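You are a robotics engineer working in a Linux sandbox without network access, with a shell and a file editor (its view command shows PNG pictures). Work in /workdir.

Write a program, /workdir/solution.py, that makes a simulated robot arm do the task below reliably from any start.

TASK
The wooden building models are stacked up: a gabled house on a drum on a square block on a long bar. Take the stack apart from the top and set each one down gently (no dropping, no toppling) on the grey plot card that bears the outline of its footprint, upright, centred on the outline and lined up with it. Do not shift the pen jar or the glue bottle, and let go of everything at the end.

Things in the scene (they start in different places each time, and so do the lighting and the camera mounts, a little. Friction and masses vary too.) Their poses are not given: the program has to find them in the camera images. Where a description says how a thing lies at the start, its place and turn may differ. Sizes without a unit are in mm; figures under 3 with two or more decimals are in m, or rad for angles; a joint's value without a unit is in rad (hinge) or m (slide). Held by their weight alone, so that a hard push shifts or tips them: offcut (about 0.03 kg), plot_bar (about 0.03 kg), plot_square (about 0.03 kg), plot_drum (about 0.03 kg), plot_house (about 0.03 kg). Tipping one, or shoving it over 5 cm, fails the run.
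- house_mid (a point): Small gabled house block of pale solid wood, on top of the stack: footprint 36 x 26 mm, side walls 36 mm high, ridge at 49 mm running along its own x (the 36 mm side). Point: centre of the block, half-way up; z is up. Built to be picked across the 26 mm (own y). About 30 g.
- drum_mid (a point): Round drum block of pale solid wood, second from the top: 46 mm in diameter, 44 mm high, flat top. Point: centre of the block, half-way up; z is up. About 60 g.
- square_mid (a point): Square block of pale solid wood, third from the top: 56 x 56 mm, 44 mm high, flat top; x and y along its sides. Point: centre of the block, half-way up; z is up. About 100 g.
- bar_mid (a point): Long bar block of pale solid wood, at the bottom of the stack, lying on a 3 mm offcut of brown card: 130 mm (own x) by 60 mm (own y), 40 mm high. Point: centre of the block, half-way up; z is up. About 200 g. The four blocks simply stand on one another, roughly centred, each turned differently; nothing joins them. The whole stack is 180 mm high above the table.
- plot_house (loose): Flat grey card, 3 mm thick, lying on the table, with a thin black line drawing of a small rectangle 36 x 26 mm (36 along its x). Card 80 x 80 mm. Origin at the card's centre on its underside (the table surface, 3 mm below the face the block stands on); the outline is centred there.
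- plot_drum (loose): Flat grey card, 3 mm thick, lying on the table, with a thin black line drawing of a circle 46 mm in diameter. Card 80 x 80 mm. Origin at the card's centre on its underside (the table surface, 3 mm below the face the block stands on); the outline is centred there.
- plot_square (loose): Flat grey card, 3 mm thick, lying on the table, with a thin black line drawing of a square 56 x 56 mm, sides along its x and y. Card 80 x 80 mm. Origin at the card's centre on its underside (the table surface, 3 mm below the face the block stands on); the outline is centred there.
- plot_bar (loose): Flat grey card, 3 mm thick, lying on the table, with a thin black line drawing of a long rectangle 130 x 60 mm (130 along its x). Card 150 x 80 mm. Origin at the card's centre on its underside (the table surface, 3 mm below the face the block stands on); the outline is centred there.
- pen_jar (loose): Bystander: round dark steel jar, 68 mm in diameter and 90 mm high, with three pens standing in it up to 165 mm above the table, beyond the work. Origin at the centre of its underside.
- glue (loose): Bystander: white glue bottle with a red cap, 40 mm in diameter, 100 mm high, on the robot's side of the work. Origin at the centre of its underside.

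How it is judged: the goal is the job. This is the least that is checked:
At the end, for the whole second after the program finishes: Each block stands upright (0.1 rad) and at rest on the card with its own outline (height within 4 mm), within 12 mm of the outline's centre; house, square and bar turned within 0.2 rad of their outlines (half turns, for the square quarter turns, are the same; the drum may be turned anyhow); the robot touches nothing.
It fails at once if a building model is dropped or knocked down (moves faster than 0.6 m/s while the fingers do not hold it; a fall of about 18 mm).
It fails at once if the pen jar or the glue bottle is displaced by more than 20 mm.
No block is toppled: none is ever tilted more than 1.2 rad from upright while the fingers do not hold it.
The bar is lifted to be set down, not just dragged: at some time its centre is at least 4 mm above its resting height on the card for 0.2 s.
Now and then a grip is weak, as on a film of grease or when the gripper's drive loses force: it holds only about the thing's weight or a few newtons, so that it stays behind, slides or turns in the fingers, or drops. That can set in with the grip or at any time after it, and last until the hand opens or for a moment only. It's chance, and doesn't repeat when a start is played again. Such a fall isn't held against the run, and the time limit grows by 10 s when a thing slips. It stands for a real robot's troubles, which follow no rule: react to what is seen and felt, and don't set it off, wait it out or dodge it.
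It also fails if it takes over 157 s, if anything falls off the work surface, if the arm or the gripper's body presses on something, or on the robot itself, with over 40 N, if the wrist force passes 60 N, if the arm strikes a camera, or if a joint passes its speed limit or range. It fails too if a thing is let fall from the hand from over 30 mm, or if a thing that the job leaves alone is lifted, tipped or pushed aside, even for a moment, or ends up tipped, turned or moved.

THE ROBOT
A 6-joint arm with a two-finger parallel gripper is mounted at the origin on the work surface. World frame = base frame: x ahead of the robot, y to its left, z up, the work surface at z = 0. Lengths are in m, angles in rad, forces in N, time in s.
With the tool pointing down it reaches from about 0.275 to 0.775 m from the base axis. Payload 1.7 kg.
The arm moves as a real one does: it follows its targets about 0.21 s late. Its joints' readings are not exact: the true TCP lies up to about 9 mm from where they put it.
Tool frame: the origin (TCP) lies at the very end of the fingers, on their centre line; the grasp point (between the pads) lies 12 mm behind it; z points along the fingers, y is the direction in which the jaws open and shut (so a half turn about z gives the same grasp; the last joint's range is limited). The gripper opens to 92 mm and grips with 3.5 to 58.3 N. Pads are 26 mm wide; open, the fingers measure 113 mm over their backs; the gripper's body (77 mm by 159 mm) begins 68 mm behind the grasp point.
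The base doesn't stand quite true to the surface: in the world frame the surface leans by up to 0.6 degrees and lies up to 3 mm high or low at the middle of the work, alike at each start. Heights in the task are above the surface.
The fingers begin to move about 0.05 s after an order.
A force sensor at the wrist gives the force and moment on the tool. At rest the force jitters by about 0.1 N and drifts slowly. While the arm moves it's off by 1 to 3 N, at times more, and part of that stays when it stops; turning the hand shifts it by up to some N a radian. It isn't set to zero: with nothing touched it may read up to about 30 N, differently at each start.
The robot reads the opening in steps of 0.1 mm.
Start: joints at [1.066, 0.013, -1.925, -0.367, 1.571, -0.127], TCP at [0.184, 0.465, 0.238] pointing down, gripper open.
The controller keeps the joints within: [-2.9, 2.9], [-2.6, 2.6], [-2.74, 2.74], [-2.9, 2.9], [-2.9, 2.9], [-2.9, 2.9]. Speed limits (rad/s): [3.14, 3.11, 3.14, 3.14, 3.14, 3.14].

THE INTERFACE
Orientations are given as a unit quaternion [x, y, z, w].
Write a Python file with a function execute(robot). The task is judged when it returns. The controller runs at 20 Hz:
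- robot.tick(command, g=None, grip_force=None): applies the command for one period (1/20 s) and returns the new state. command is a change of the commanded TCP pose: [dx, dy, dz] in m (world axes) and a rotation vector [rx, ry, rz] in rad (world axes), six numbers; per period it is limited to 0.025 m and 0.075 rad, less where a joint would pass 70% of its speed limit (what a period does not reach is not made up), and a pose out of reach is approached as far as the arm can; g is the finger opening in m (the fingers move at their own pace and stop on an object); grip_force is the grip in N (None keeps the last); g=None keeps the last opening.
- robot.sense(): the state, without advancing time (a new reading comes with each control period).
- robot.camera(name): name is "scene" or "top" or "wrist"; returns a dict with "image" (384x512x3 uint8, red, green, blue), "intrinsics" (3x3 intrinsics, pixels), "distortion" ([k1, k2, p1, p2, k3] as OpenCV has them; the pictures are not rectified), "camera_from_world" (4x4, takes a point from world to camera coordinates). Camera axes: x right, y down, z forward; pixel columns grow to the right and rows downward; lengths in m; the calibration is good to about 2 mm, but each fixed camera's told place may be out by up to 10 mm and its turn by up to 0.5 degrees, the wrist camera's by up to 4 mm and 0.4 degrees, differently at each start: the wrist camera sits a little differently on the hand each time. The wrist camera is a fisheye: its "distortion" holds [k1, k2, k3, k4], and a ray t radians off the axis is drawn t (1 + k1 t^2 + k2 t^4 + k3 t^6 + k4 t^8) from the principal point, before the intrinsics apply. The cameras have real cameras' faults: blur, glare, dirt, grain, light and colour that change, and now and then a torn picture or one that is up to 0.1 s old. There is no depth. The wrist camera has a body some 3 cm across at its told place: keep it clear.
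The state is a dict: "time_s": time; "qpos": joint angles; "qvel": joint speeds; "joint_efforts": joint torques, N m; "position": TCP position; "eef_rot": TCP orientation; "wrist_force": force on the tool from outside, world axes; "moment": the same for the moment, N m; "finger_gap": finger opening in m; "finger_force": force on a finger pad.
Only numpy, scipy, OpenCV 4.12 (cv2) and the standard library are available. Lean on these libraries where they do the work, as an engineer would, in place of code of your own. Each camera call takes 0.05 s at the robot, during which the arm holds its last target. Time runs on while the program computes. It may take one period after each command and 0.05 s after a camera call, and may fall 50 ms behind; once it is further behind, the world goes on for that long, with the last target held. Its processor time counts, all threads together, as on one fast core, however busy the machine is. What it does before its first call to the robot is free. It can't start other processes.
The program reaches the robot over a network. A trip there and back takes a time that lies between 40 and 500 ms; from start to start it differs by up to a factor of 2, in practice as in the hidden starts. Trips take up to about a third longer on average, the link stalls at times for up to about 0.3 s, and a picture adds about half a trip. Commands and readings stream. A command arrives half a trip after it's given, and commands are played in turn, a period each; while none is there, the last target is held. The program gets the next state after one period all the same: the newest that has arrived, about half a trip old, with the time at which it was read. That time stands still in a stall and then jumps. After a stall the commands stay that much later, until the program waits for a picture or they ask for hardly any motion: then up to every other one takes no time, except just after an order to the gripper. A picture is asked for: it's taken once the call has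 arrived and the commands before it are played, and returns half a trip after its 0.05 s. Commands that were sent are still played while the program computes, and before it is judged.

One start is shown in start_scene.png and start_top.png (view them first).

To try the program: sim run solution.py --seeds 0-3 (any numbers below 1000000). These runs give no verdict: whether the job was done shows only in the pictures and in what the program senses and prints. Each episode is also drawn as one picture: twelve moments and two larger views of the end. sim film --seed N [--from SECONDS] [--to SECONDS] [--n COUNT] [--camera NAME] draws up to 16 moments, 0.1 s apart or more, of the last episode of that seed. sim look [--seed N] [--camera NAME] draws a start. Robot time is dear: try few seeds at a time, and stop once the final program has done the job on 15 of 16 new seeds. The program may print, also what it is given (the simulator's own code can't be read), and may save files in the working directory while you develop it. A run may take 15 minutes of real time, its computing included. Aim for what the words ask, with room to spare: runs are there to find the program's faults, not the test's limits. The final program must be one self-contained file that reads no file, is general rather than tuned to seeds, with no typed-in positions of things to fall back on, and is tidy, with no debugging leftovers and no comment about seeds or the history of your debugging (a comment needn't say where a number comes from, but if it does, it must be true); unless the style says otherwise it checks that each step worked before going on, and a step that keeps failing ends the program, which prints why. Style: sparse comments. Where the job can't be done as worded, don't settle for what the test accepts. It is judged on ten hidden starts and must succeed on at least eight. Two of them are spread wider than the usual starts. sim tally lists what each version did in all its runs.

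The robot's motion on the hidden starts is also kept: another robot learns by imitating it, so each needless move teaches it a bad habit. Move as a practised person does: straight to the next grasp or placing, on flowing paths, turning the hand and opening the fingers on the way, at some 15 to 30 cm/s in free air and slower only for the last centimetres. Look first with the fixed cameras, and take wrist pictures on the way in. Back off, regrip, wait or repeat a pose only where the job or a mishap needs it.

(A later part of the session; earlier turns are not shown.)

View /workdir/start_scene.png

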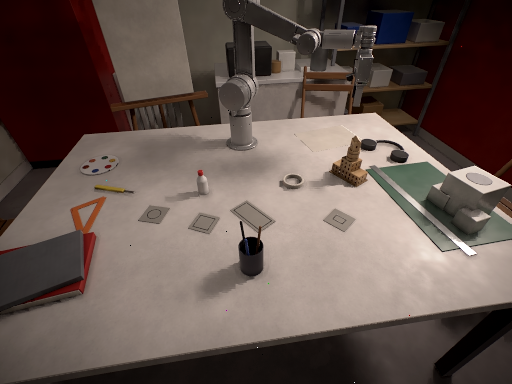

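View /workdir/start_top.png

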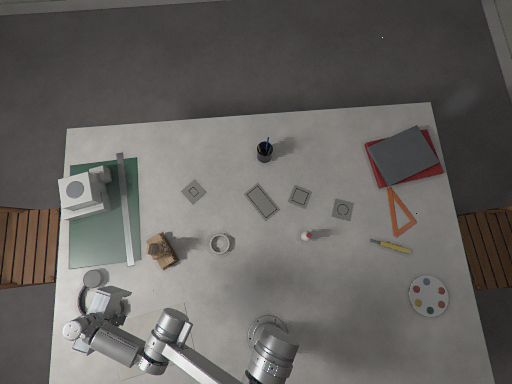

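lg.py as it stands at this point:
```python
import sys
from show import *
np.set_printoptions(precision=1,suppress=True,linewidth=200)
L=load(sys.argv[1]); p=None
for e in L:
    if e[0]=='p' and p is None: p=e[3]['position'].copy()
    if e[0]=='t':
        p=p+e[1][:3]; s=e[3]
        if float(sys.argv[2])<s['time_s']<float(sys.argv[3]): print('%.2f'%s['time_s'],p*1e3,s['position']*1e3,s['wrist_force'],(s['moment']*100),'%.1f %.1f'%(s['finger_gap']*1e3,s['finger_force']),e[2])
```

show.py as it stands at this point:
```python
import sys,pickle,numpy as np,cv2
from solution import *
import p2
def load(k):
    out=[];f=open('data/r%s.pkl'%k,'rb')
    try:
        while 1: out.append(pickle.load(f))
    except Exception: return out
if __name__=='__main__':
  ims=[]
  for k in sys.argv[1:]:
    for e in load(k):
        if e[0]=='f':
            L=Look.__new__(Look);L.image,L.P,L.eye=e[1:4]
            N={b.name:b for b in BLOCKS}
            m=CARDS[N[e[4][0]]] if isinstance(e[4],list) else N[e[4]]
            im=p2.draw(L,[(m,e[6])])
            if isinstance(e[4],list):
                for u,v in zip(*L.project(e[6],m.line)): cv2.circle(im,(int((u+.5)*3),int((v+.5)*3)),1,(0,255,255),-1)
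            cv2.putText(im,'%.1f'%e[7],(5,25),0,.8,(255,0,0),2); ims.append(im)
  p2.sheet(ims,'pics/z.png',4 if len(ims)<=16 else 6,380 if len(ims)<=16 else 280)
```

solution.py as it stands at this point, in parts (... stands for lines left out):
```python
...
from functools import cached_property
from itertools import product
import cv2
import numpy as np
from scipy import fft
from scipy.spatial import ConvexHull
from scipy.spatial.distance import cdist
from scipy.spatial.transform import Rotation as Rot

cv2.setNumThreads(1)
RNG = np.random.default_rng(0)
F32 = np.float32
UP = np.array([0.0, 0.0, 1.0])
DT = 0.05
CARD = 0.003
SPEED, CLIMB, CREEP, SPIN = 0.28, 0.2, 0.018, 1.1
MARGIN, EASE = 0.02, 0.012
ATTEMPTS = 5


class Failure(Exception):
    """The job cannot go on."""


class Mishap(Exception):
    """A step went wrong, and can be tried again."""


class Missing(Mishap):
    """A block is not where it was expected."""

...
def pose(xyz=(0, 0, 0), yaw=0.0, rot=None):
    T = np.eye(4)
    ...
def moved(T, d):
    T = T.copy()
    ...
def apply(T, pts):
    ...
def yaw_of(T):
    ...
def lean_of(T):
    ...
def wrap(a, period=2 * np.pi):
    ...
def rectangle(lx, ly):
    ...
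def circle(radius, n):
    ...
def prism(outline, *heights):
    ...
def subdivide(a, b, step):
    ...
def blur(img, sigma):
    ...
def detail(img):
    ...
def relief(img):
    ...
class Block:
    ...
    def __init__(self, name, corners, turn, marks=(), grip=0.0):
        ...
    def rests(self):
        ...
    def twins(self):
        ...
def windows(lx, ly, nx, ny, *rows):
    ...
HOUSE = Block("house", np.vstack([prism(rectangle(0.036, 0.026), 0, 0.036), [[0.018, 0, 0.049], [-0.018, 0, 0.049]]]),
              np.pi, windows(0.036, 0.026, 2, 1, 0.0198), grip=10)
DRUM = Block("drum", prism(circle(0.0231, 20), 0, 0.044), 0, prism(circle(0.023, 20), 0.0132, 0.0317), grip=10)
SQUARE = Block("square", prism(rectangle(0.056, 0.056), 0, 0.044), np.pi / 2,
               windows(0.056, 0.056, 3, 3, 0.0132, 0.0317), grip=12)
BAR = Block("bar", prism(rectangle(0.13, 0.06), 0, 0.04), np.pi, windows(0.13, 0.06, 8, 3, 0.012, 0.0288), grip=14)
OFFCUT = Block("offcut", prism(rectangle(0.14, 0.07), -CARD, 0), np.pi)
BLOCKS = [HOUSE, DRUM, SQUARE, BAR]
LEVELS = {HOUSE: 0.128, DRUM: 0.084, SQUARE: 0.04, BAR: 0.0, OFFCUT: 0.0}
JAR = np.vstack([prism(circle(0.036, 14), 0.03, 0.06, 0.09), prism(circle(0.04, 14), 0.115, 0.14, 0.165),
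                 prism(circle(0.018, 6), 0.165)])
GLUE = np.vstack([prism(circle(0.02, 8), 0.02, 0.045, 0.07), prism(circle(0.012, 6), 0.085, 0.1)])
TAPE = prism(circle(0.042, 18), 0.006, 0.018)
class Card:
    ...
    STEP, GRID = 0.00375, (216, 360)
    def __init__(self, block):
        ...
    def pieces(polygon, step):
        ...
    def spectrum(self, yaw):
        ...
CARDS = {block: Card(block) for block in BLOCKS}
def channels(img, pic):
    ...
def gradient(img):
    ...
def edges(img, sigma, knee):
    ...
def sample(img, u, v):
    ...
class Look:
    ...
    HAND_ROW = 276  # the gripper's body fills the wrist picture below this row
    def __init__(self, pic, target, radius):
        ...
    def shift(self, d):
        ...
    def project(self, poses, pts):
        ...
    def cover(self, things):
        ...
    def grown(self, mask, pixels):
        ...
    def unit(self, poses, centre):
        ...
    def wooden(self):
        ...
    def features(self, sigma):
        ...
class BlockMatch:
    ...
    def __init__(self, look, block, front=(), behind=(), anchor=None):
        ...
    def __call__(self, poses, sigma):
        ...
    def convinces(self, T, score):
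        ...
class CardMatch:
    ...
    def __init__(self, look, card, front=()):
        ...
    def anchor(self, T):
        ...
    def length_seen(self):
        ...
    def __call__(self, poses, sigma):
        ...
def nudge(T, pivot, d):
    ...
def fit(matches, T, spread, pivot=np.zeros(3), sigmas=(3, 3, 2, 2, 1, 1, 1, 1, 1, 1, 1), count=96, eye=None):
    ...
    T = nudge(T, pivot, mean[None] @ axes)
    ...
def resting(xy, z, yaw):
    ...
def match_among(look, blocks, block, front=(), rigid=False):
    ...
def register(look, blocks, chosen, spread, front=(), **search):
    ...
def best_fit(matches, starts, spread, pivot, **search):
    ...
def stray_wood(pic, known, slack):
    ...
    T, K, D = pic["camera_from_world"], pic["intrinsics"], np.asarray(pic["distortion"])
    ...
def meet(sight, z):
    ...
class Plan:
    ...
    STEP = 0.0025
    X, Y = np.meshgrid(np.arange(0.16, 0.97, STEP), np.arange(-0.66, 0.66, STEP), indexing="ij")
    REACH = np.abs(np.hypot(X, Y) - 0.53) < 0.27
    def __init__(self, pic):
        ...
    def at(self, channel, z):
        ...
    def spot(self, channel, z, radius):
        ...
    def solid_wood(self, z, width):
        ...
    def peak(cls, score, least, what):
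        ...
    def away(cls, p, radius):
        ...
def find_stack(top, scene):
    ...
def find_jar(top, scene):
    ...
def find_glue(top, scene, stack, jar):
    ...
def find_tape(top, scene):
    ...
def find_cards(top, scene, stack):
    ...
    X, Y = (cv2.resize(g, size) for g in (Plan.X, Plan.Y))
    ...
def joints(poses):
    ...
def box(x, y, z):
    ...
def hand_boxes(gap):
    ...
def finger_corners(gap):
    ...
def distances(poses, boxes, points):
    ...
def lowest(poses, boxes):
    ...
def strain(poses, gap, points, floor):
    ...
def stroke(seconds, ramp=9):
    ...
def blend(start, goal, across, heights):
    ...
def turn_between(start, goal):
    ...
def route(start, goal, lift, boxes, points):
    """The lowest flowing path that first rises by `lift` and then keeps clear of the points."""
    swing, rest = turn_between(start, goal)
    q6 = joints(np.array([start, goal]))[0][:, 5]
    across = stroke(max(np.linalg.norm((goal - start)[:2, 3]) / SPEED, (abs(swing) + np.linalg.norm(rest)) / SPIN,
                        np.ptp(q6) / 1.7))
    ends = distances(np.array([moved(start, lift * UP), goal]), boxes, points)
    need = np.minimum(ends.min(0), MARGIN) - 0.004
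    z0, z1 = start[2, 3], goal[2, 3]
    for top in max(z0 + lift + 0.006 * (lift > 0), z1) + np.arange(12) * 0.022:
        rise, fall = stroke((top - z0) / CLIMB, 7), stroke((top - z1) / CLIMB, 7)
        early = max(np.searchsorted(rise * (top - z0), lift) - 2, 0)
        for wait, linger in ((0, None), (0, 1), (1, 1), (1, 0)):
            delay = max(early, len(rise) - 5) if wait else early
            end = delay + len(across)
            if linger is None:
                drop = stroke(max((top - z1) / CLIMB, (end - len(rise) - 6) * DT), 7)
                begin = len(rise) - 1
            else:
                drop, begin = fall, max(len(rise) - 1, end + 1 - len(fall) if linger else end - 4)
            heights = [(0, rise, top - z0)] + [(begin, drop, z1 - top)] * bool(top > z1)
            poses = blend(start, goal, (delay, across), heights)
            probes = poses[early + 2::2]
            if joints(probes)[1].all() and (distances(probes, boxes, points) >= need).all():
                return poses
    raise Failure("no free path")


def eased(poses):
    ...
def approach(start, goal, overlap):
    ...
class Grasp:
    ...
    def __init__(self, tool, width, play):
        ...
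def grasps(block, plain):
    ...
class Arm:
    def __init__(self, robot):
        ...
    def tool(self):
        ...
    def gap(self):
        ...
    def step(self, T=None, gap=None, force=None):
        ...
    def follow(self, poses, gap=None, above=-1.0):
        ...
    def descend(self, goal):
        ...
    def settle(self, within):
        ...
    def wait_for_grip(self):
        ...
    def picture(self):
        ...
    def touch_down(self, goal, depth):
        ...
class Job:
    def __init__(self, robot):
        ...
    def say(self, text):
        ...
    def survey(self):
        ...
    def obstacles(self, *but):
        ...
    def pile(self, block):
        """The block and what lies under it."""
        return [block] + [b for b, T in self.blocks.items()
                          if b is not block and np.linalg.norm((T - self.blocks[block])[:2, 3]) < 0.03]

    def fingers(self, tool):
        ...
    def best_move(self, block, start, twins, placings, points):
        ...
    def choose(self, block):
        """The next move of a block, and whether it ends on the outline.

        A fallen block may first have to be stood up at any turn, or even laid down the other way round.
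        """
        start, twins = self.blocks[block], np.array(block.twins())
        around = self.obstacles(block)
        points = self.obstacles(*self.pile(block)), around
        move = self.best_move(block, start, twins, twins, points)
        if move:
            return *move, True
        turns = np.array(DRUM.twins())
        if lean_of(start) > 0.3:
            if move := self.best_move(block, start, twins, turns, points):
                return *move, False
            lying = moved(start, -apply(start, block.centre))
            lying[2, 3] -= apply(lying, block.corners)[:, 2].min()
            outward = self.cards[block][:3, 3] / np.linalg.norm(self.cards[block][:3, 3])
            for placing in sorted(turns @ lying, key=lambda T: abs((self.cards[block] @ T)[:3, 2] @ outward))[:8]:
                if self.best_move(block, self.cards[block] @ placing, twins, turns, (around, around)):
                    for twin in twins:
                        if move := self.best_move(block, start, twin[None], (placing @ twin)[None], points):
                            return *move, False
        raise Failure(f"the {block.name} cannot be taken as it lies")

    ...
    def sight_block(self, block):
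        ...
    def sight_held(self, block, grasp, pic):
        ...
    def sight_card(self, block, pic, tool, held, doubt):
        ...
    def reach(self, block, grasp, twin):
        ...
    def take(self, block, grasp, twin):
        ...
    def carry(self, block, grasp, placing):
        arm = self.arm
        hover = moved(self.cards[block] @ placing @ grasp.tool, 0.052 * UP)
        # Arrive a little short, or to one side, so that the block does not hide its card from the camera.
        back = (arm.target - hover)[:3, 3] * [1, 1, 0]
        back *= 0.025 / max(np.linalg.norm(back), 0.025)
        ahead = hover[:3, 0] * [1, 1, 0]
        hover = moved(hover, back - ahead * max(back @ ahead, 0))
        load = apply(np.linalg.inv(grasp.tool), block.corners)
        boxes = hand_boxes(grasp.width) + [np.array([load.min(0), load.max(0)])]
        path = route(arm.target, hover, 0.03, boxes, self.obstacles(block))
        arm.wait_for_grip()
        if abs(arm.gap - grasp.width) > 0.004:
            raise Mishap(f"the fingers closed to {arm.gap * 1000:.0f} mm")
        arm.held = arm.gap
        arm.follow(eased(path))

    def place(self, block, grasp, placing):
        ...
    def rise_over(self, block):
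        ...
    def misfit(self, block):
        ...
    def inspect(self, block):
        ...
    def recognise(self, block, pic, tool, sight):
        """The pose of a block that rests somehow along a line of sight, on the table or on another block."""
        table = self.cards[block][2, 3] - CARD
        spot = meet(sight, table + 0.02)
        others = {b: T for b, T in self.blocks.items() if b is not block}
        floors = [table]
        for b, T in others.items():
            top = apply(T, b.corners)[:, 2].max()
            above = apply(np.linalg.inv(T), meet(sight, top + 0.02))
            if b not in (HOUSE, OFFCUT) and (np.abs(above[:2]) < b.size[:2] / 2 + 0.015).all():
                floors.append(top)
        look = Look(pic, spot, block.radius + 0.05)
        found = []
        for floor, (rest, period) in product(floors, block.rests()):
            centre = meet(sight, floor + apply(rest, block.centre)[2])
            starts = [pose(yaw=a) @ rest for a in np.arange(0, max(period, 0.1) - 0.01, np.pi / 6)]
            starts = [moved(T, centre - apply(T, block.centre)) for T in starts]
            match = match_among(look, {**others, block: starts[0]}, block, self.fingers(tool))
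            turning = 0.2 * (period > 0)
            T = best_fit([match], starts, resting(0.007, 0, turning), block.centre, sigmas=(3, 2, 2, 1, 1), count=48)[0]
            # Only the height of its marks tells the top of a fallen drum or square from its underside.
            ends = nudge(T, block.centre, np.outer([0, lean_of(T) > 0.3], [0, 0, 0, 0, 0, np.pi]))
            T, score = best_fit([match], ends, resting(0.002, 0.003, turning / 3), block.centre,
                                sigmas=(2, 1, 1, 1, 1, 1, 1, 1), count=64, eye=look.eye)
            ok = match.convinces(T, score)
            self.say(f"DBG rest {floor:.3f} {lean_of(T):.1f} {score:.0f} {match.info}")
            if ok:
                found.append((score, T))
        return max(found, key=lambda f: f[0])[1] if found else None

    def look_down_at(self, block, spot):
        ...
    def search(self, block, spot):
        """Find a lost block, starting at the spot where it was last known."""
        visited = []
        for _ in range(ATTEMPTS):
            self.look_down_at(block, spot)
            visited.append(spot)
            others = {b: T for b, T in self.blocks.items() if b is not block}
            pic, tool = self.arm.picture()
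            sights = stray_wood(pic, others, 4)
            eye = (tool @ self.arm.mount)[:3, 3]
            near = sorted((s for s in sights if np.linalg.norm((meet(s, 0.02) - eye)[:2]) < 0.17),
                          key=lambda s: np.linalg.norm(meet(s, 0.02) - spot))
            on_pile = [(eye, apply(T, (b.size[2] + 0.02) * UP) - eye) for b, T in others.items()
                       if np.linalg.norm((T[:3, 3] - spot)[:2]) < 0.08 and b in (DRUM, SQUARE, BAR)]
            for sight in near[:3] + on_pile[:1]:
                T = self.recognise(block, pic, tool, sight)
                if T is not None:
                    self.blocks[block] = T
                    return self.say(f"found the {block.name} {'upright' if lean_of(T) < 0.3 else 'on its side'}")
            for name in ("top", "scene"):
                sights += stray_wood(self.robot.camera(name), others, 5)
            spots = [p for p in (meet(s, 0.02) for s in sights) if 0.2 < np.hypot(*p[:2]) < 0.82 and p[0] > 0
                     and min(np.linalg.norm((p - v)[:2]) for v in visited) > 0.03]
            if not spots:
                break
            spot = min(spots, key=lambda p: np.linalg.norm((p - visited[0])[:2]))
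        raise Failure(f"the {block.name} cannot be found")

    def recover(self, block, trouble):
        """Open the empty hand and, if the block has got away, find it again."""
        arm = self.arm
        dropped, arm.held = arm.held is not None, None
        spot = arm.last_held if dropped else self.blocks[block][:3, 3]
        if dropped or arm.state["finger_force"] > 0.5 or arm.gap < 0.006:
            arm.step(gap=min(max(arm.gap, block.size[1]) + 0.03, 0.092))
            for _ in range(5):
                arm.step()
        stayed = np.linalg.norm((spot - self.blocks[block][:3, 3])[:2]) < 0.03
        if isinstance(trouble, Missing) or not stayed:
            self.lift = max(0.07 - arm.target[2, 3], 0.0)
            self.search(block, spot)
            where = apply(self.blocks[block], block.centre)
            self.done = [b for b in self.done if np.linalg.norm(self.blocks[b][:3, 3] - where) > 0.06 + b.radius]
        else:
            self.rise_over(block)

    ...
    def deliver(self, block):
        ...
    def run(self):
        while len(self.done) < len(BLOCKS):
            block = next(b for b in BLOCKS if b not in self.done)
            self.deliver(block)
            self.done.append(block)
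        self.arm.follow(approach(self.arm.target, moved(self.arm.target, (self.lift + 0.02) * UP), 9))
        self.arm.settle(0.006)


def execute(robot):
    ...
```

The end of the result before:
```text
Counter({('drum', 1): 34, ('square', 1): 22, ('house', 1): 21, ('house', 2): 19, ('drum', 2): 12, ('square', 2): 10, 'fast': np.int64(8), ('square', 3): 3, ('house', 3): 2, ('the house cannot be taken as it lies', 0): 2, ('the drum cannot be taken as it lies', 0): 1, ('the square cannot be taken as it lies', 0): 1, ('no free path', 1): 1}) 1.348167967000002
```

```bash
cd /workdir; python3 - <<'E'
s=open('solution.py').read()
s=s.replace('''    q6 = joints(np.array([start, goal]))[0][:, 5]
    across = stroke(max(np.linalg.norm((goal - start)[:2, 3]) / SPEED, (abs(swing) + np.linalg.norm(rest)) / SPIN,
                        np.ptp(q6) / 1.7))
''','''    evenly = blend(start, goal, (0, np.linspace(0, 1, 21)), [(0, np.linspace(0, 1, 21), (goal - start)[2, 3])])
    busiest = np.abs(np.diff(joints(evenly)[0], axis=0)).max() * 20
    across = stroke(max(np.linalg.norm((goal - start)[:2, 3]) / SPEED, (abs(swing) + np.linalg.norm(rest)) / SPIN,
                        min(busiest / JOINT_SPEED, 5)))
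''').replace("SPEED, CLIMB, CREEP, SPIN = 0.28, 0.2, 0.018, 1.1","SPEED, CLIMB, CREEP = 0.28, 0.2, 0.018\nSPIN, JOINT_SPEED = 1.1, 1.6")
open('solution.py','w').write(s)
E
python3 t15.py; sed -i "s/st\['position'\]\[2\]>s.z+.02 and np.hypot(\*c\[:2\])>0/st['position'][2]>s.z+.022/" inject.txt
cat solution.py wrap.txt inject.txt > dev.py; sim run dev.py --seeds 9,11,12 | grep -v 'DBG card'
```

```text
Counter({('drum', 1): 34, ('square', 1): 22, ('house', 1): 21, ('house', 2): 19, ('drum', 2): 12, ('square', 2): 10, ('square', 3): 3, 'fast': np.int64(2), ('house', 3): 2, ('the house cannot be taken as it lies', 0): 2, ('the drum cannot be taken as it lies', 0): 1, ('the square cannot be taken as it lies', 0): 1, ('no free path', 1): 1}) 2.4042473779999973
seed 9: ran (11.62 s, 2.29 s of it while the program computed)
  peaks (forces smoothed over 0.04 s; joint_speed as a share of its limit): {'wrist_N': 6.21, 'joint_speed': 0.36}
  printed:
    key 02722939
      3.6 s  DBG sight house [ -5.2  -2.9 -11. ] [0.5 0.6 1.7] -0.02 ov 0.99 q 2.96
    inject drop at [0.57699346 0.04002514 0.17102696]
      6.5 s  house: it slipped out of the fingers
      8.3 s  DBG rest -0.007 0.0 72 ov 0.97 q 2.90
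      8.3 s  DBG rest -0.007 1.6 5 ov 0.79 q 0.20
      8.3 s  DBG rest -0.007 1.6 88 ov 0.97 q 3.56
      8.3 s  found the house on its side
    stopped: the house cannot be taken as it lies
seed 11: ran (43.34 s, 0.34 s of it while the program computed)
  peaks (forces smoothed over 0.04 s; joint_speed as a share of its limit): {'wrist_N': 16.49, 'joint_speed': 0.35}
  printed:
    key 04105340
      4.8 s  DBG sight house [  2.6   3.4 -11.6] [-0.9 -1.9  0.1] 0.02 ov 0.98 q 2.75
      8.2 s  DBG held [1.  1.8 1.5] 0.00 1.00 ov 0.96 q 3.29
      9.6 s  DBG touch True -5.6 cardz -6.1
      9.7 s  DBG sight house [ 1.9 -0.3 -0.1] [-1.7  1.2 -3.5] -0.06 ov 0.98 q 3.19
      9.7 s  the house stands 0.9 mm and 0.06 rad off its outline
     12.0 s  DBG sight drum [-0.2 -1.8  3. ] [-1.2 -1.6 -1.2] 0.00 ov 0.99 q 2.21
     16.6 s  DBG held [-0.4  1.6  2.3] 0.00 1.02 ov 0.97 q 3.88
     17.7 s  DBG touch True -1.7 cardz -3.7
     17.9 s  DBG sight drum [ 1.7  0.5 -0.3] [ 0.  -0.2 -0.1] 0.00 ov 0.99 q 4.06
     17.9 s  the drum stands 1.7 mm and 0.00 rad off its outline
     21.5 s  DBG sight square [ 1.9 -1.9 -3.3] [0.7 0.3 0.8] -0.01 ov 1.00 q 3.78
    inject drop at [ 0.40737937 -0.39605816  0.11087745]
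     24.4 s  square: it slipped out of the fingers
     26.4 s  DBG rest -0.007 0.0 154 ov 0.98 q 4.53
     26.4 s  DBG rest -0.007 1.6 106 ov 0.91 q 3.11
     26.4 s  found the square upright
     27.6 s  DBG sight square [2.4 2.4 2.9] [-0.   0.  -0.1] -0.00 ov 0.99 q 5.90
     31.6 s  DBG held [1.3 1.3 0.1] 0.00 1.00 ov 0.98 q 3.54
     32.9 s  DBG touch True -3.3 cardz -3.3
     33.1 s  DBG sight square [2.3 0.8 0.1] [-0.7  0.7 -2.7] -0.00 ov 0.99 q 3.71
     33.1 s  the square stands 2.2 mm and 0.00 rad off its outline
     36.7 s  DBG sight bar [-4.2  6.   0.6] [ 0.4 -0.7  1.2] 0.00 ov 0.98 q 3.87
     39.4 s  DBG held [-2.5  1.7  2.9] 0.00 1.04 ov 0.98 q 2.64
     40.8 s  DBG touch True -3.9 cardz -8.6
     41.1 s  DBG sight bar [ 3.4 -1.8 -1.6] [-0.5  0.  -0.1] 0.00 ov 0.99 q 2.68
     41.1 s  the bar stands 3.4 mm and 0.00 rad off its outline
seed 12: ran (54.4 s, 1.18 s of it while the program computed)
  peaks (forces smoothed over 0.04 s; joint_speed as a share of its limit): {'wrist_N': 10.79, 'joint_speed': 0.37}
  printed:
    key 02205134
      3.5 s  DBG sight house [-0.6 -0.5 -1.5] [-1.5 -0.2 -3. ] 0.04 ov 0.99 q 2.85
    inject stay
      5.9 s  house: it slipped out of the fingers
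      7.9 s  DBG sight house [-3.4  5.2 -4.2] [ 1.1 -1.4  2. ] -0.18 ov 0.98 q 2.64
     11.5 s  DBG held [ 0.6 -0.1 -0.2] 0.00 1.00 ov 0.94 q 2.96
     12.8 s  DBG touch True -5.0 cardz 0.5
     13.0 s  DBG sight house [ 1.2  2.4 -2. ] [ 0.1  0.3 -1.3] -0.07 ov 0.96 q 3.15
     13.0 s  the house stands 3.0 mm and 0.07 rad off its outline
     15.4 s  DBG sight drum [ 3.4 -6.5 -0.1] [-1.9 -0.2  1.4] 0.00 ov 0.98 q 1.79
    inject stay
     17.7 s  drum: it slipped out of the fingers
     19.3 s  DBG rest -0.002 0.0 33 ov 0.84 q 1.15
     19.3 s  DBG rest -0.002 1.6 44 ov 0.89 q 1.54
     19.3 s  DBG rest 0.081 0.0 58 ov 0.99 q 2.04
     19.3 s  DBG rest 0.081 1.6 47 ov 0.98 q 1.65
     19.3 s  DBG rest 0.037 0.0 47 ov 0.98 q 1.64
     19.3 s  DBG rest 0.037 1.6 57 ov 0.99 q 2.01
     19.3 s  found the drum upright
     20.9 s  DBG sight drum [ 3.6 -0.1  7.5] [-3.5 -0.8 -4.2] 0.00 ov 0.99 q 2.29
     24.1 s  DBG held [-1.8  0.   5.7] 0.00 1.04 ov 0.97 q 3.80
     25.4 s  DBG touch True -3.9 cardz -4.1
     25.6 s  DBG sight drum [ 1.9 -0.9  0.9] [-0.   0.  -0.1] 0.00 ov 0.98 q 3.94
     25.6 s  the drum stands 2.1 mm and 0.00 rad off its outline
     27.8 s  DBG sight square [-3.8  1.3 -4.7] [ 0.1 -0.3 -0.1] 0.00 ov 0.97 q 3.72
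    inject stay
     30.7 s  square: it slipped out of the fingers
     32.5 s  DBG rest -0.007 0.0 70 ov 0.98 q 2.38
     32.5 s  DBG rest -0.007 1.6 67 ov 0.98 q 2.28
     32.5 s  DBG rest 0.040 0.0 109 ov 0.99 q 3.71
     32.5 s  DBG rest 0.040 1.6 81 ov 0.99 q 2.77
     32.5 s  found the square upright
     33.8 s  DBG sight square [-0.  -0.9  0.6] [ 0.  -0.7  0. ] -0.00 ov 0.98 q 3.33
     36.7 s  DBG held [-0.1  0.   3.3] 0.00 1.00 ov 0.98 q 3.69
     37.9 s  DBG touch True -1.7 cardz -2.6
     38.1 s  DBG sight square [ 2.4 -0.8  0.3] [-0.2  0.2 -0.8] -0.00 ov 0.99 q 5.35
     38.1 s  the square stands 2.3 mm and 0.00 rad off its outline
     40.0 s  DBG sight bar [ 1.5 -0.8  1.4] [-1.7  1.8 -2.7] -0.00 ov 0.97 q 3.88
    inject stay
     42.4 s  bar: it slipped out of the fingers
     44.2 s  DBG rest -0.006 0.0 -135 ov 0.12 q -2.65
     44.2 s  DBG rest -0.006 1.6 -90 ov 0.18 q -1.77
     44.2 s  DBG rest -0.006 1.6 -80 ov 0.09 q -1.56
     46.1 s  DBG rest -0.006 0.0 -87 ov 0.56 q -2.10
     46.1 s  DBG rest -0.006 1.6 -45 ov 0.54 q -1.09
     46.1 s  DBG rest -0.006 1.6 -44 ov 0.46 q -1.06
     47.6 s  DBG rest -0.006 0.0 -141 ov 0.25 q -3.22
     47.6 s  DBG rest -0.006 1.6 -98 ov 0.34 q -2.24
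     47.6 s  DBG rest -0.006 1.6 -80 ov 0.07 q -1.83
     50.9 s  DBG rest -0.006 0.0 130 ov 0.57 q 2.29
     50.9 s  DBG rest -0.006 1.6 106 ov 0.62 q 1.87
     50.9 s  DBG rest -0.006 1.6 132 ov 0.54 q 2.33
     52.5 s  DBG rest -0.006 0.0 -157 ov 0.25 q -2.74
     52.5 s  DBG rest -0.006 1.6 -83 ov 0.32 q -1.44
     52.5 s  DBG rest -0.006 1.6 19 ov 0.45 q 0.33
     52.5 s  DBG rest -0.006 0.0 95 ov 0.57 q 1.69
     52.5 s  DBG rest -0.006 1.6 86 ov 0.57 q 1.54
     52.5 s  DBG rest -0.006 1.6 117 ov 0.57 q 2.09
    stopped: the bar cannot be found
seed 9 drawn, picture: /workdir/pics/film_41_9.png
seed 11 drawn, picture: /workdir/pics/film_41_11.png
seed 12 drawn, picture: /workdir/pics/film_41_12.png
3 run
```

```bash
cd /workdir; python3 - <<'E'
s=open('solution.py').read()
s=s.replace('''class Mishap(Exception):''','''class Blocked(Failure):
    """A block cannot be taken as things stand."""


class Mishap(Exception):''')
s=s.replace('raise Failure(f"the {block.name} cannot be taken','raise Blocked(f"the {block.name} cannot be taken')
s=s.replace('''        while len(self.done) < len(BLOCKS):
            block = next(b for b in BLOCKS if b not in self.done)
            self.deliver(block)
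            self.done.append(block)
''','''        waiting = []
        while len(self.done) < len(BLOCKS):
            block = next(b for b in BLOCKS if b not in self.done + waiting)
            try:
                self.deliver(block)
                self.done.append(block)
                waiting = []
            except Blocked as reason:
                waiting.append(block)
                fallen = apply(self.blocks[block], block.corners)[:, 2].min() < 0.02
                if not fallen or len(self.done + waiting) == len(BLOCKS):
                    raise
                self.say(f"{reason}; clearing the stack first")
''')
s=s.replace('''            raise Mishap(f"the fingers closed to {arm.gap * 1000:.0f} mm")''','''            raise (Missing if arm.gap < 0.006 else Mishap)(f"the fingers closed to {arm.gap * 1000:.0f} mm")''')
s=s.replace("[:3, 3])[:2]) < 0.03\n        if isinstance","[:3, 3])[:2]) < 0.06\n        if isinstance")
a=s.index('            on_pile = ['); b=s.index('                T = self.recognise')
s=s[:a]+'''            former = apply(self.blocks[block], block.centre) - eye
            tries = near[:3]
            if np.linalg.norm(former[:2]) < 0.17:  # there it may not stand out from the wood or the offcut under it
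                tries += [(eye, former)] + [(eye, former / former[2] * d[2] + d) for _, d in near[:1]]
            for sight in tries:
'''+s[b:]
s=s.replace("starts, resting(0.007, 0, turning), block.centre, sigmas=(3, 2, 2, 1, 1), count=48)[0]","starts, resting(0.22 * block.radius, 0, turning), block.centre,\n                         sigmas=(3, 3, 2, 2, 1, 1), count=48)[0]")
s=s.replace('''        return [block] + [b for b, T in self.blocks.items()
                          if b is not block and np.linalg.norm((T - self.blocks[block])[:2, 3]) < 0.03]''','''        centre = apply(self.blocks[block], block.centre)
        offsets = {b: apply(T, b.centre) - centre for b, T in self.blocks.items() if b is not block}
        return [block] + [b for b, d in offsets.items() if np.hypot(*d[:2]) < 0.03 and d[2] < 0]''')
open('solution.py','w').write(s)
E
sed -i "s/{1:('stay',0),3:('stay',0),5:('stay',0),7:('stay',0)}/{4:('stay',0),5:('drop',14)}/" inject.txt
cat solution.py wrap.txt inject.txt > dev.py; sim run dev.py --seeds 9,12 | grep -v 'DBG card'
```

```text
seed 9: ran (54.49 s, 2.18 s of it while the program computed)
  peaks (forces smoothed over 0.04 s; joint_speed as a share of its limit): {'wrist_N': 14.0, 'joint_speed': 0.4}
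  printed:
    key 02722939
      3.6 s  DBG sight house [ -5.2  -2.7 -10.3] [0.6 0.6 1.8] -0.02 ov 0.99 q 2.92
    inject drop at [0.57705827 0.04027726 0.17179031]
      6.4 s  house: it slipped out of the fingers
      8.2 s  DBG rest -0.006 0.0 93 ov 0.93 q 3.80
      8.2 s  DBG rest -0.006 1.6 3 ov 0.72 q 0.11
      8.2 s  DBG rest -0.006 1.6 119 ov 0.98 q 4.86
      8.2 s  found the house on its side
      8.2 s  the house cannot be taken as it lies; clearing the stack first
     11.1 s  DBG sight drum [-1.2 -0.6  5. ] [-0.7  0.7 -1. ] 0.00 ov 1.00 q 2.21
     13.8 s  DBG held [-1.8  2.   3.3] 0.00 1.06 ov 0.97 q 3.12
     15.1 s  DBG touch True -4.2 cardz -3.3
     15.3 s  DBG sight drum [1.5 0.3 0.7] [-0.2  0.3 -0.4] 0.00 ov 0.98 q 3.60
     15.3 s  the drum stands 1.4 mm and 0.00 rad off its outline
     18.3 s  DBG sight house [ 1.9  9.8 -1.3] [-0.  -0.5  0.8] -0.02 ov 0.98 q 5.11
     24.4 s  DBG held [ 2.3  2.3 -4. ] 0.00 1.05 ov 0.98 q 2.89
     25.7 s  DBG touch True -3.3 cardz -0.9
     27.7 s  DBG sight house [ 3.5 -0.7 -0.1] [-0.8  0.4  0.1] -0.02 ov 0.98 q 5.55
     31.3 s  DBG held [0.  1.7 0.3] 0.00 1.00 ov 0.99 q 3.44
     32.4 s  DBG touch True -1.4 cardz -0.7
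     34.4 s  DBG sight house [ 2.  -0.6 -0.9] [ 0.  -0.1 -0.2] -0.00 ov 0.96 q 5.34
     38.1 s  DBG held [-1.1  2.6 -0.5] 0.00 1.07 ov 0.97 q 3.18
     39.2 s  DBG touch True 0.6 cardz -0.1
     39.4 s  DBG sight house [-0.3  0.3 -1.6] [-2.   0.1 -3.3] -0.04 ov 0.98 q 3.86
     39.4 s  the house stands 2.3 mm and 0.04 rad off its outline
     42.2 s  DBG sight square [-0.8 -1.5 -2.6] [0.1 0.1 0.9] 0.00 ov 0.97 q 3.22
     44.8 s  DBG held [-1.2  1.9  2. ] 0.00 1.02 ov 0.99 q 3.92
     46.1 s  DBG touch True -2.4 cardz -5.2
     46.3 s  DBG sight square [ 2.9 -0.2  1.4] [-0.4 -0.1 -1.4] 0.00 ov 1.00 q 3.95
     46.3 s  the square stands 2.5 mm and 0.00 rad off its outline
     47.8 s  DBG sight bar [-4.6 -2.  -6.1] [4.9 1.7 5.3] 0.01 ov 0.95 q 3.52
     51.0 s  DBG held [ 1.2  2.5 -2.4] 0.00 1.02 ov 0.99 q 2.99
     52.0 s  DBG touch True 2.6 cardz -4.0
     52.2 s  DBG sight bar [ 2.3 -1.   0.3] [ 0.   0.2 -0.6] 0.00 ov 1.00 q 3.14
     52.2 s  the bar stands 2.5 mm and 0.00 rad off its outline
seed 12: stopped at 33.11 s: the force at the wrist passed 60 N (33.11 s, 0.19 s of it while the program computed)
  peaks (forces smoothed over 0.04 s; joint_speed as a share of its limit): {'wrist_N': 61.06, 'joint_speed': 0.37}
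  printed:
    key 02205134
      3.5 s  DBG sight house [-0.6 -0.6 -1.2] [-1.2 -0.1 -2.5] 0.04 ov 0.99 q 2.85
      7.3 s  DBG held [-0.2  0.5  2.4] 0.00 1.00 ov 0.95 q 3.01
      8.6 s  DBG touch True -5.1 cardz 0.7
      8.7 s  DBG sight house [1.1 0.6 0.2] [-0.5 -0.4 -0.1] 0.01 ov 0.94 q 2.63
      8.7 s  the house stands 0.7 mm and 0.01 rad off its outline
     11.1 s  DBG sight drum [-0.2 -0.7 -5.4] [-1.3 -0.4  1.4] 0.00 ov 0.98 q 1.83
     14.5 s  DBG held [ 0.4 -0.   1.4] 0.00 1.01 ov 0.98 q 3.80
     16.0 s  DBG touch True -5.6 cardz -4.0
     16.2 s  DBG sight drum [ 1.7 -1.3  0.8] [-0. -0.  0.] 0.00 ov 0.98 q 4.07
     16.2 s  the drum stands 2.1 mm and 0.00 rad off its outline
     18.5 s  DBG sight square [-0.6  1.   1.8] [ 0.4 -0.6  0.7] -0.00 ov 0.97 q 3.80
     21.2 s  DBG held [-0.4  0.2  2.3] 0.00 1.00 ov 0.98 q 3.48
     22.4 s  DBG touch True -0.4 cardz -2.5
     22.6 s  DBG sight square [ 2.5 -0.7 -0.2] [-0.2  0.2 -1.2] 0.00 ov 0.99 q 5.00
     22.6 s  the square stands 2.4 mm and 0.00 rad off its outline
     24.4 s  DBG sight bar [ 1.5 -1.6  2.1] [-3.7  3.2 -4.5] 0.00 ov 0.98 q 3.75
    inject stay
     26.7 s  bar: it slipped out of the fingers
     28.2 s  DBG sight bar [3.6 4.1 0.2] [ 0.2  0.2 -0.1] -0.01 ov 0.97 q 3.70
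    inject drop at [0.58000378 0.03308552 0.0114848 ]
     30.6 s  bar: it slipped out of the fingers
     32.1 s  DBG sight bar [-5.9 -9.9 -8.8] [ 3.  -2.2  5.2] -0.02 ov 0.86 q 0.66
     32.2 s  DBG sight bar [-5.6 -9.9 -9. ] [14.3 -9.9  0.6] -0.02 ov 0.90 q 1.37
seed 9 drawn, picture: /workdir/pics/film_43_9.png
seed 12 drawn, picture: /workdir/pics/film_43_12.png
2 run
```

```bash
cd /workdir; python3 lg.py 02205134 29.3 33.2 | cut -c1-130 | awk 'NR%2'; python3 - <<'E'
from show import *
L=load('02205134'); P=[e[2]['image'][...,::-1] for e in L if e[0]=='p'][-4:]
F=[e for e in L if e[0]=='f'][-1]
K=Look.__new__(Look);K.image,K.P,K.eye=F[1:4]
cv2.imwrite('pics/z.png',np.vstack([np.hstack([P[1],P[2]]),np.hstack([P[3],cv2.resize(p2.draw(K,[(BAR,F[6])]),(512,384))])]))
E
```

View /workdir/pics/z.png

```text
29.36 [579.2  33.    9.9] [579.7  33.1  11.5] [-0.2  6.9  2.4] [-53.5  69.8  13.3] 59.9 14.0 None
29.46 [579.2  33.   10.5] [579.9  33.1  11.5] [-1.1  6.9  4.2] [-57.1  88.9  15. ] 59.9 14.0 None
29.56 [579.2  33.   15.9] [580.   33.1  11.5] [-1.3  7.   4.5] [-57.9  90.8  10.8] 59.9 14.0 None
29.66 [579.5  33.5  28.4] [580.   33.1  11.5] [-1.2  6.8  4.6] [-58.1  94.1  12.4] 59.9 14.0 0.065944
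29.76 [582.   38.   45.1] [580.   33.1  11.5] [-1.3  6.9  4.6] [-58.9  94.2  11.6] 59.9 14.0 None
29.85 [588.6  49.7  57.6] [579.8  33.1  11.5] [ 2.8  7.1 -1.9] [-42.7   5.9  16.9] 59.9 14.0 0.0
29.96 [599.2  68.6  62.9] [578.6  33.3  15.6] [ 2.1  6.4 -2.4] [-37.1  13.6  15.7] 64.8 0.0 None
30.06 [611.9  91.1  63.5] [579.2  35.1  27.7] [ 2.1  7.2 -2.2] [-36.1  16.7  16.5] 65.8 0.0 None
30.16 [622.5 110.   63.5] [582.8  40.7  41.9] [ 1.2  6.5 -2.2] [-49.7  20.5  15.7] 53.3 0.2 None
30.26 [629.1 121.8  62.4] [590.5  52.1  53.7] [ 2.   6.5 -2.6] [-42.5  17.5  15.1] 28.3 0.0 None
30.36 [631.7 126.3  60.1] [601.5  69.   62.9] [ 2.4  6.1 -1.3] [-37.4  16.3  15.3] 5.4 0.0 None
30.46 [631.9 126.8  57.1] [612.9  88.1  67. ] [ 1.4  7.4 -0.7] [-34.6  12.7  16.2] 0.7 0.0 None
30.56 [631.9 126.8  55.4] [622.  104.9  67.3] [ 1.7  6.9 -2. ] [-31.3  12.9  16.3] 0.5 0.0 None
30.65 [631.9 126.8  55.4] [627.6 115.8  66.2] [ 2.1  7.2 -1.4] [-33.3  13.1  16.8] 0.5 0.0 None
30.75 [631.9 126.8  55.4] [630.6 122.3  63.4] [ 2.   7.4 -1.4] [-34.4  12.4  16.3] 0.5 0.0 None
30.85 [631.9 126.8  55.4] [631.1 124.8  59.3] [ 2.5  7.8 -1.9] [-34.6  13.5  17.5] 11.3 0.0 None
30.95 [630.8 124.8  57.3] [631.  125.7  56.8] [ 2.   7.1 -1.9] [-36.3  15.3  17.3] 35.9 0.0 None
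31.06 [626.4 116.9  62.6] [631.4 126.2  56.2] [ 2.   7.  -1.3] [-36.7  13.5  17.8] 64.5 0.0 None
31.15 [617.6 101.3  68. ] [631.6 126.4  56.2] [ 2.2  7.2 -1.5] [-36.2  13.9  16. ] 85.0 0.0 None
31.25 [605.5  79.8  69.9] [631.3 126.4  56.2] [ 2.7  7.3 -1.6] [-36.6   8.9  16.3] 89.3 0.0 None
31.36 [593.4  58.3  69.9] [627.  122.2  58.4] [ 2.3  7.7 -0.8] [-31.4  10.3  16.9] 89.9 0.0 None
31.42 [584.7  42.7  69.9] [623.3 115.8  61.1] [ 2.2  7.4 -0.8] [-33.6  13.1  17.4] 90.0 0.0 None
31.55 [580.2  34.8  67.8] [612.4  94.   67.2] [ 1.7  7.4 -0.8] [-34.9   9.9  17.9] 90.0 0.0 None
31.65 [579.1  32.8  65.1] [601.7  74.7  68.7] [ 2.6  5.9 -0.9] [-39.   13.3  15.6] 90.0 0.0 None
31.76 [579.1  32.8  61.8] [591.2  56.4  69. ] [ 2.4  6.4 -1.3] [-40.4  17.   15.8] 90.0 0.0 None
31.85 [579.1  32.8  57.9] [585.2  45.7  68.4] [ 2.   6.8 -1.6] [-39.3  16.3  15.9] 90.0 0.0 None
32.30 [579.9  31.1  57.9] [579.7  33.7  59.9] [ 2.   7.  -1.3] [-36.5  13.9  15.3] 90.0 0.0 None
32.41 [582.6  25.   56.4] [579.5  33.1  59. ] [ 2.2  7.2 -1.5] [-34.5  14.1  17.5] 90.0 0.0 None
32.51 [586.   17.4  50.7] [579.3  31.   57.7] [ 2.   7.3 -2. ] [-34.9  17.3  13.6] 90.0 0.0 None
32.58 [587.7  13.7  39.9] [580.4  27.6  56.2] [ 1.8  7.8 -1.5] [-35.5  14.7  16.7] 90.0 0.0 None
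32.58 [587.9  13.2  26.2] [580.4  27.6  56.2] [ 1.8  7.8 -1.5] [-35.5  14.7  16.7] 90.0 0.0 None
32.81 [587.9  13.2  13.6] [586.2  16.5  44.5] [ 2.   6.7 -1.8] [-38.   14.3  16.1] 90.0 0.0 None
32.91 [587.9  13.2   5.3] [587.   14.8  39.4] [ 1.7  7.1 -1.6] [-37.2  13.9  15.8] 90.0 0.0 None
33.00 [587.9  13.2  27. ] [592.   14.6  36.9] [-9.2  7.7 32.1] [120.2 148.5  60.8] 89.9 16.3 None
```

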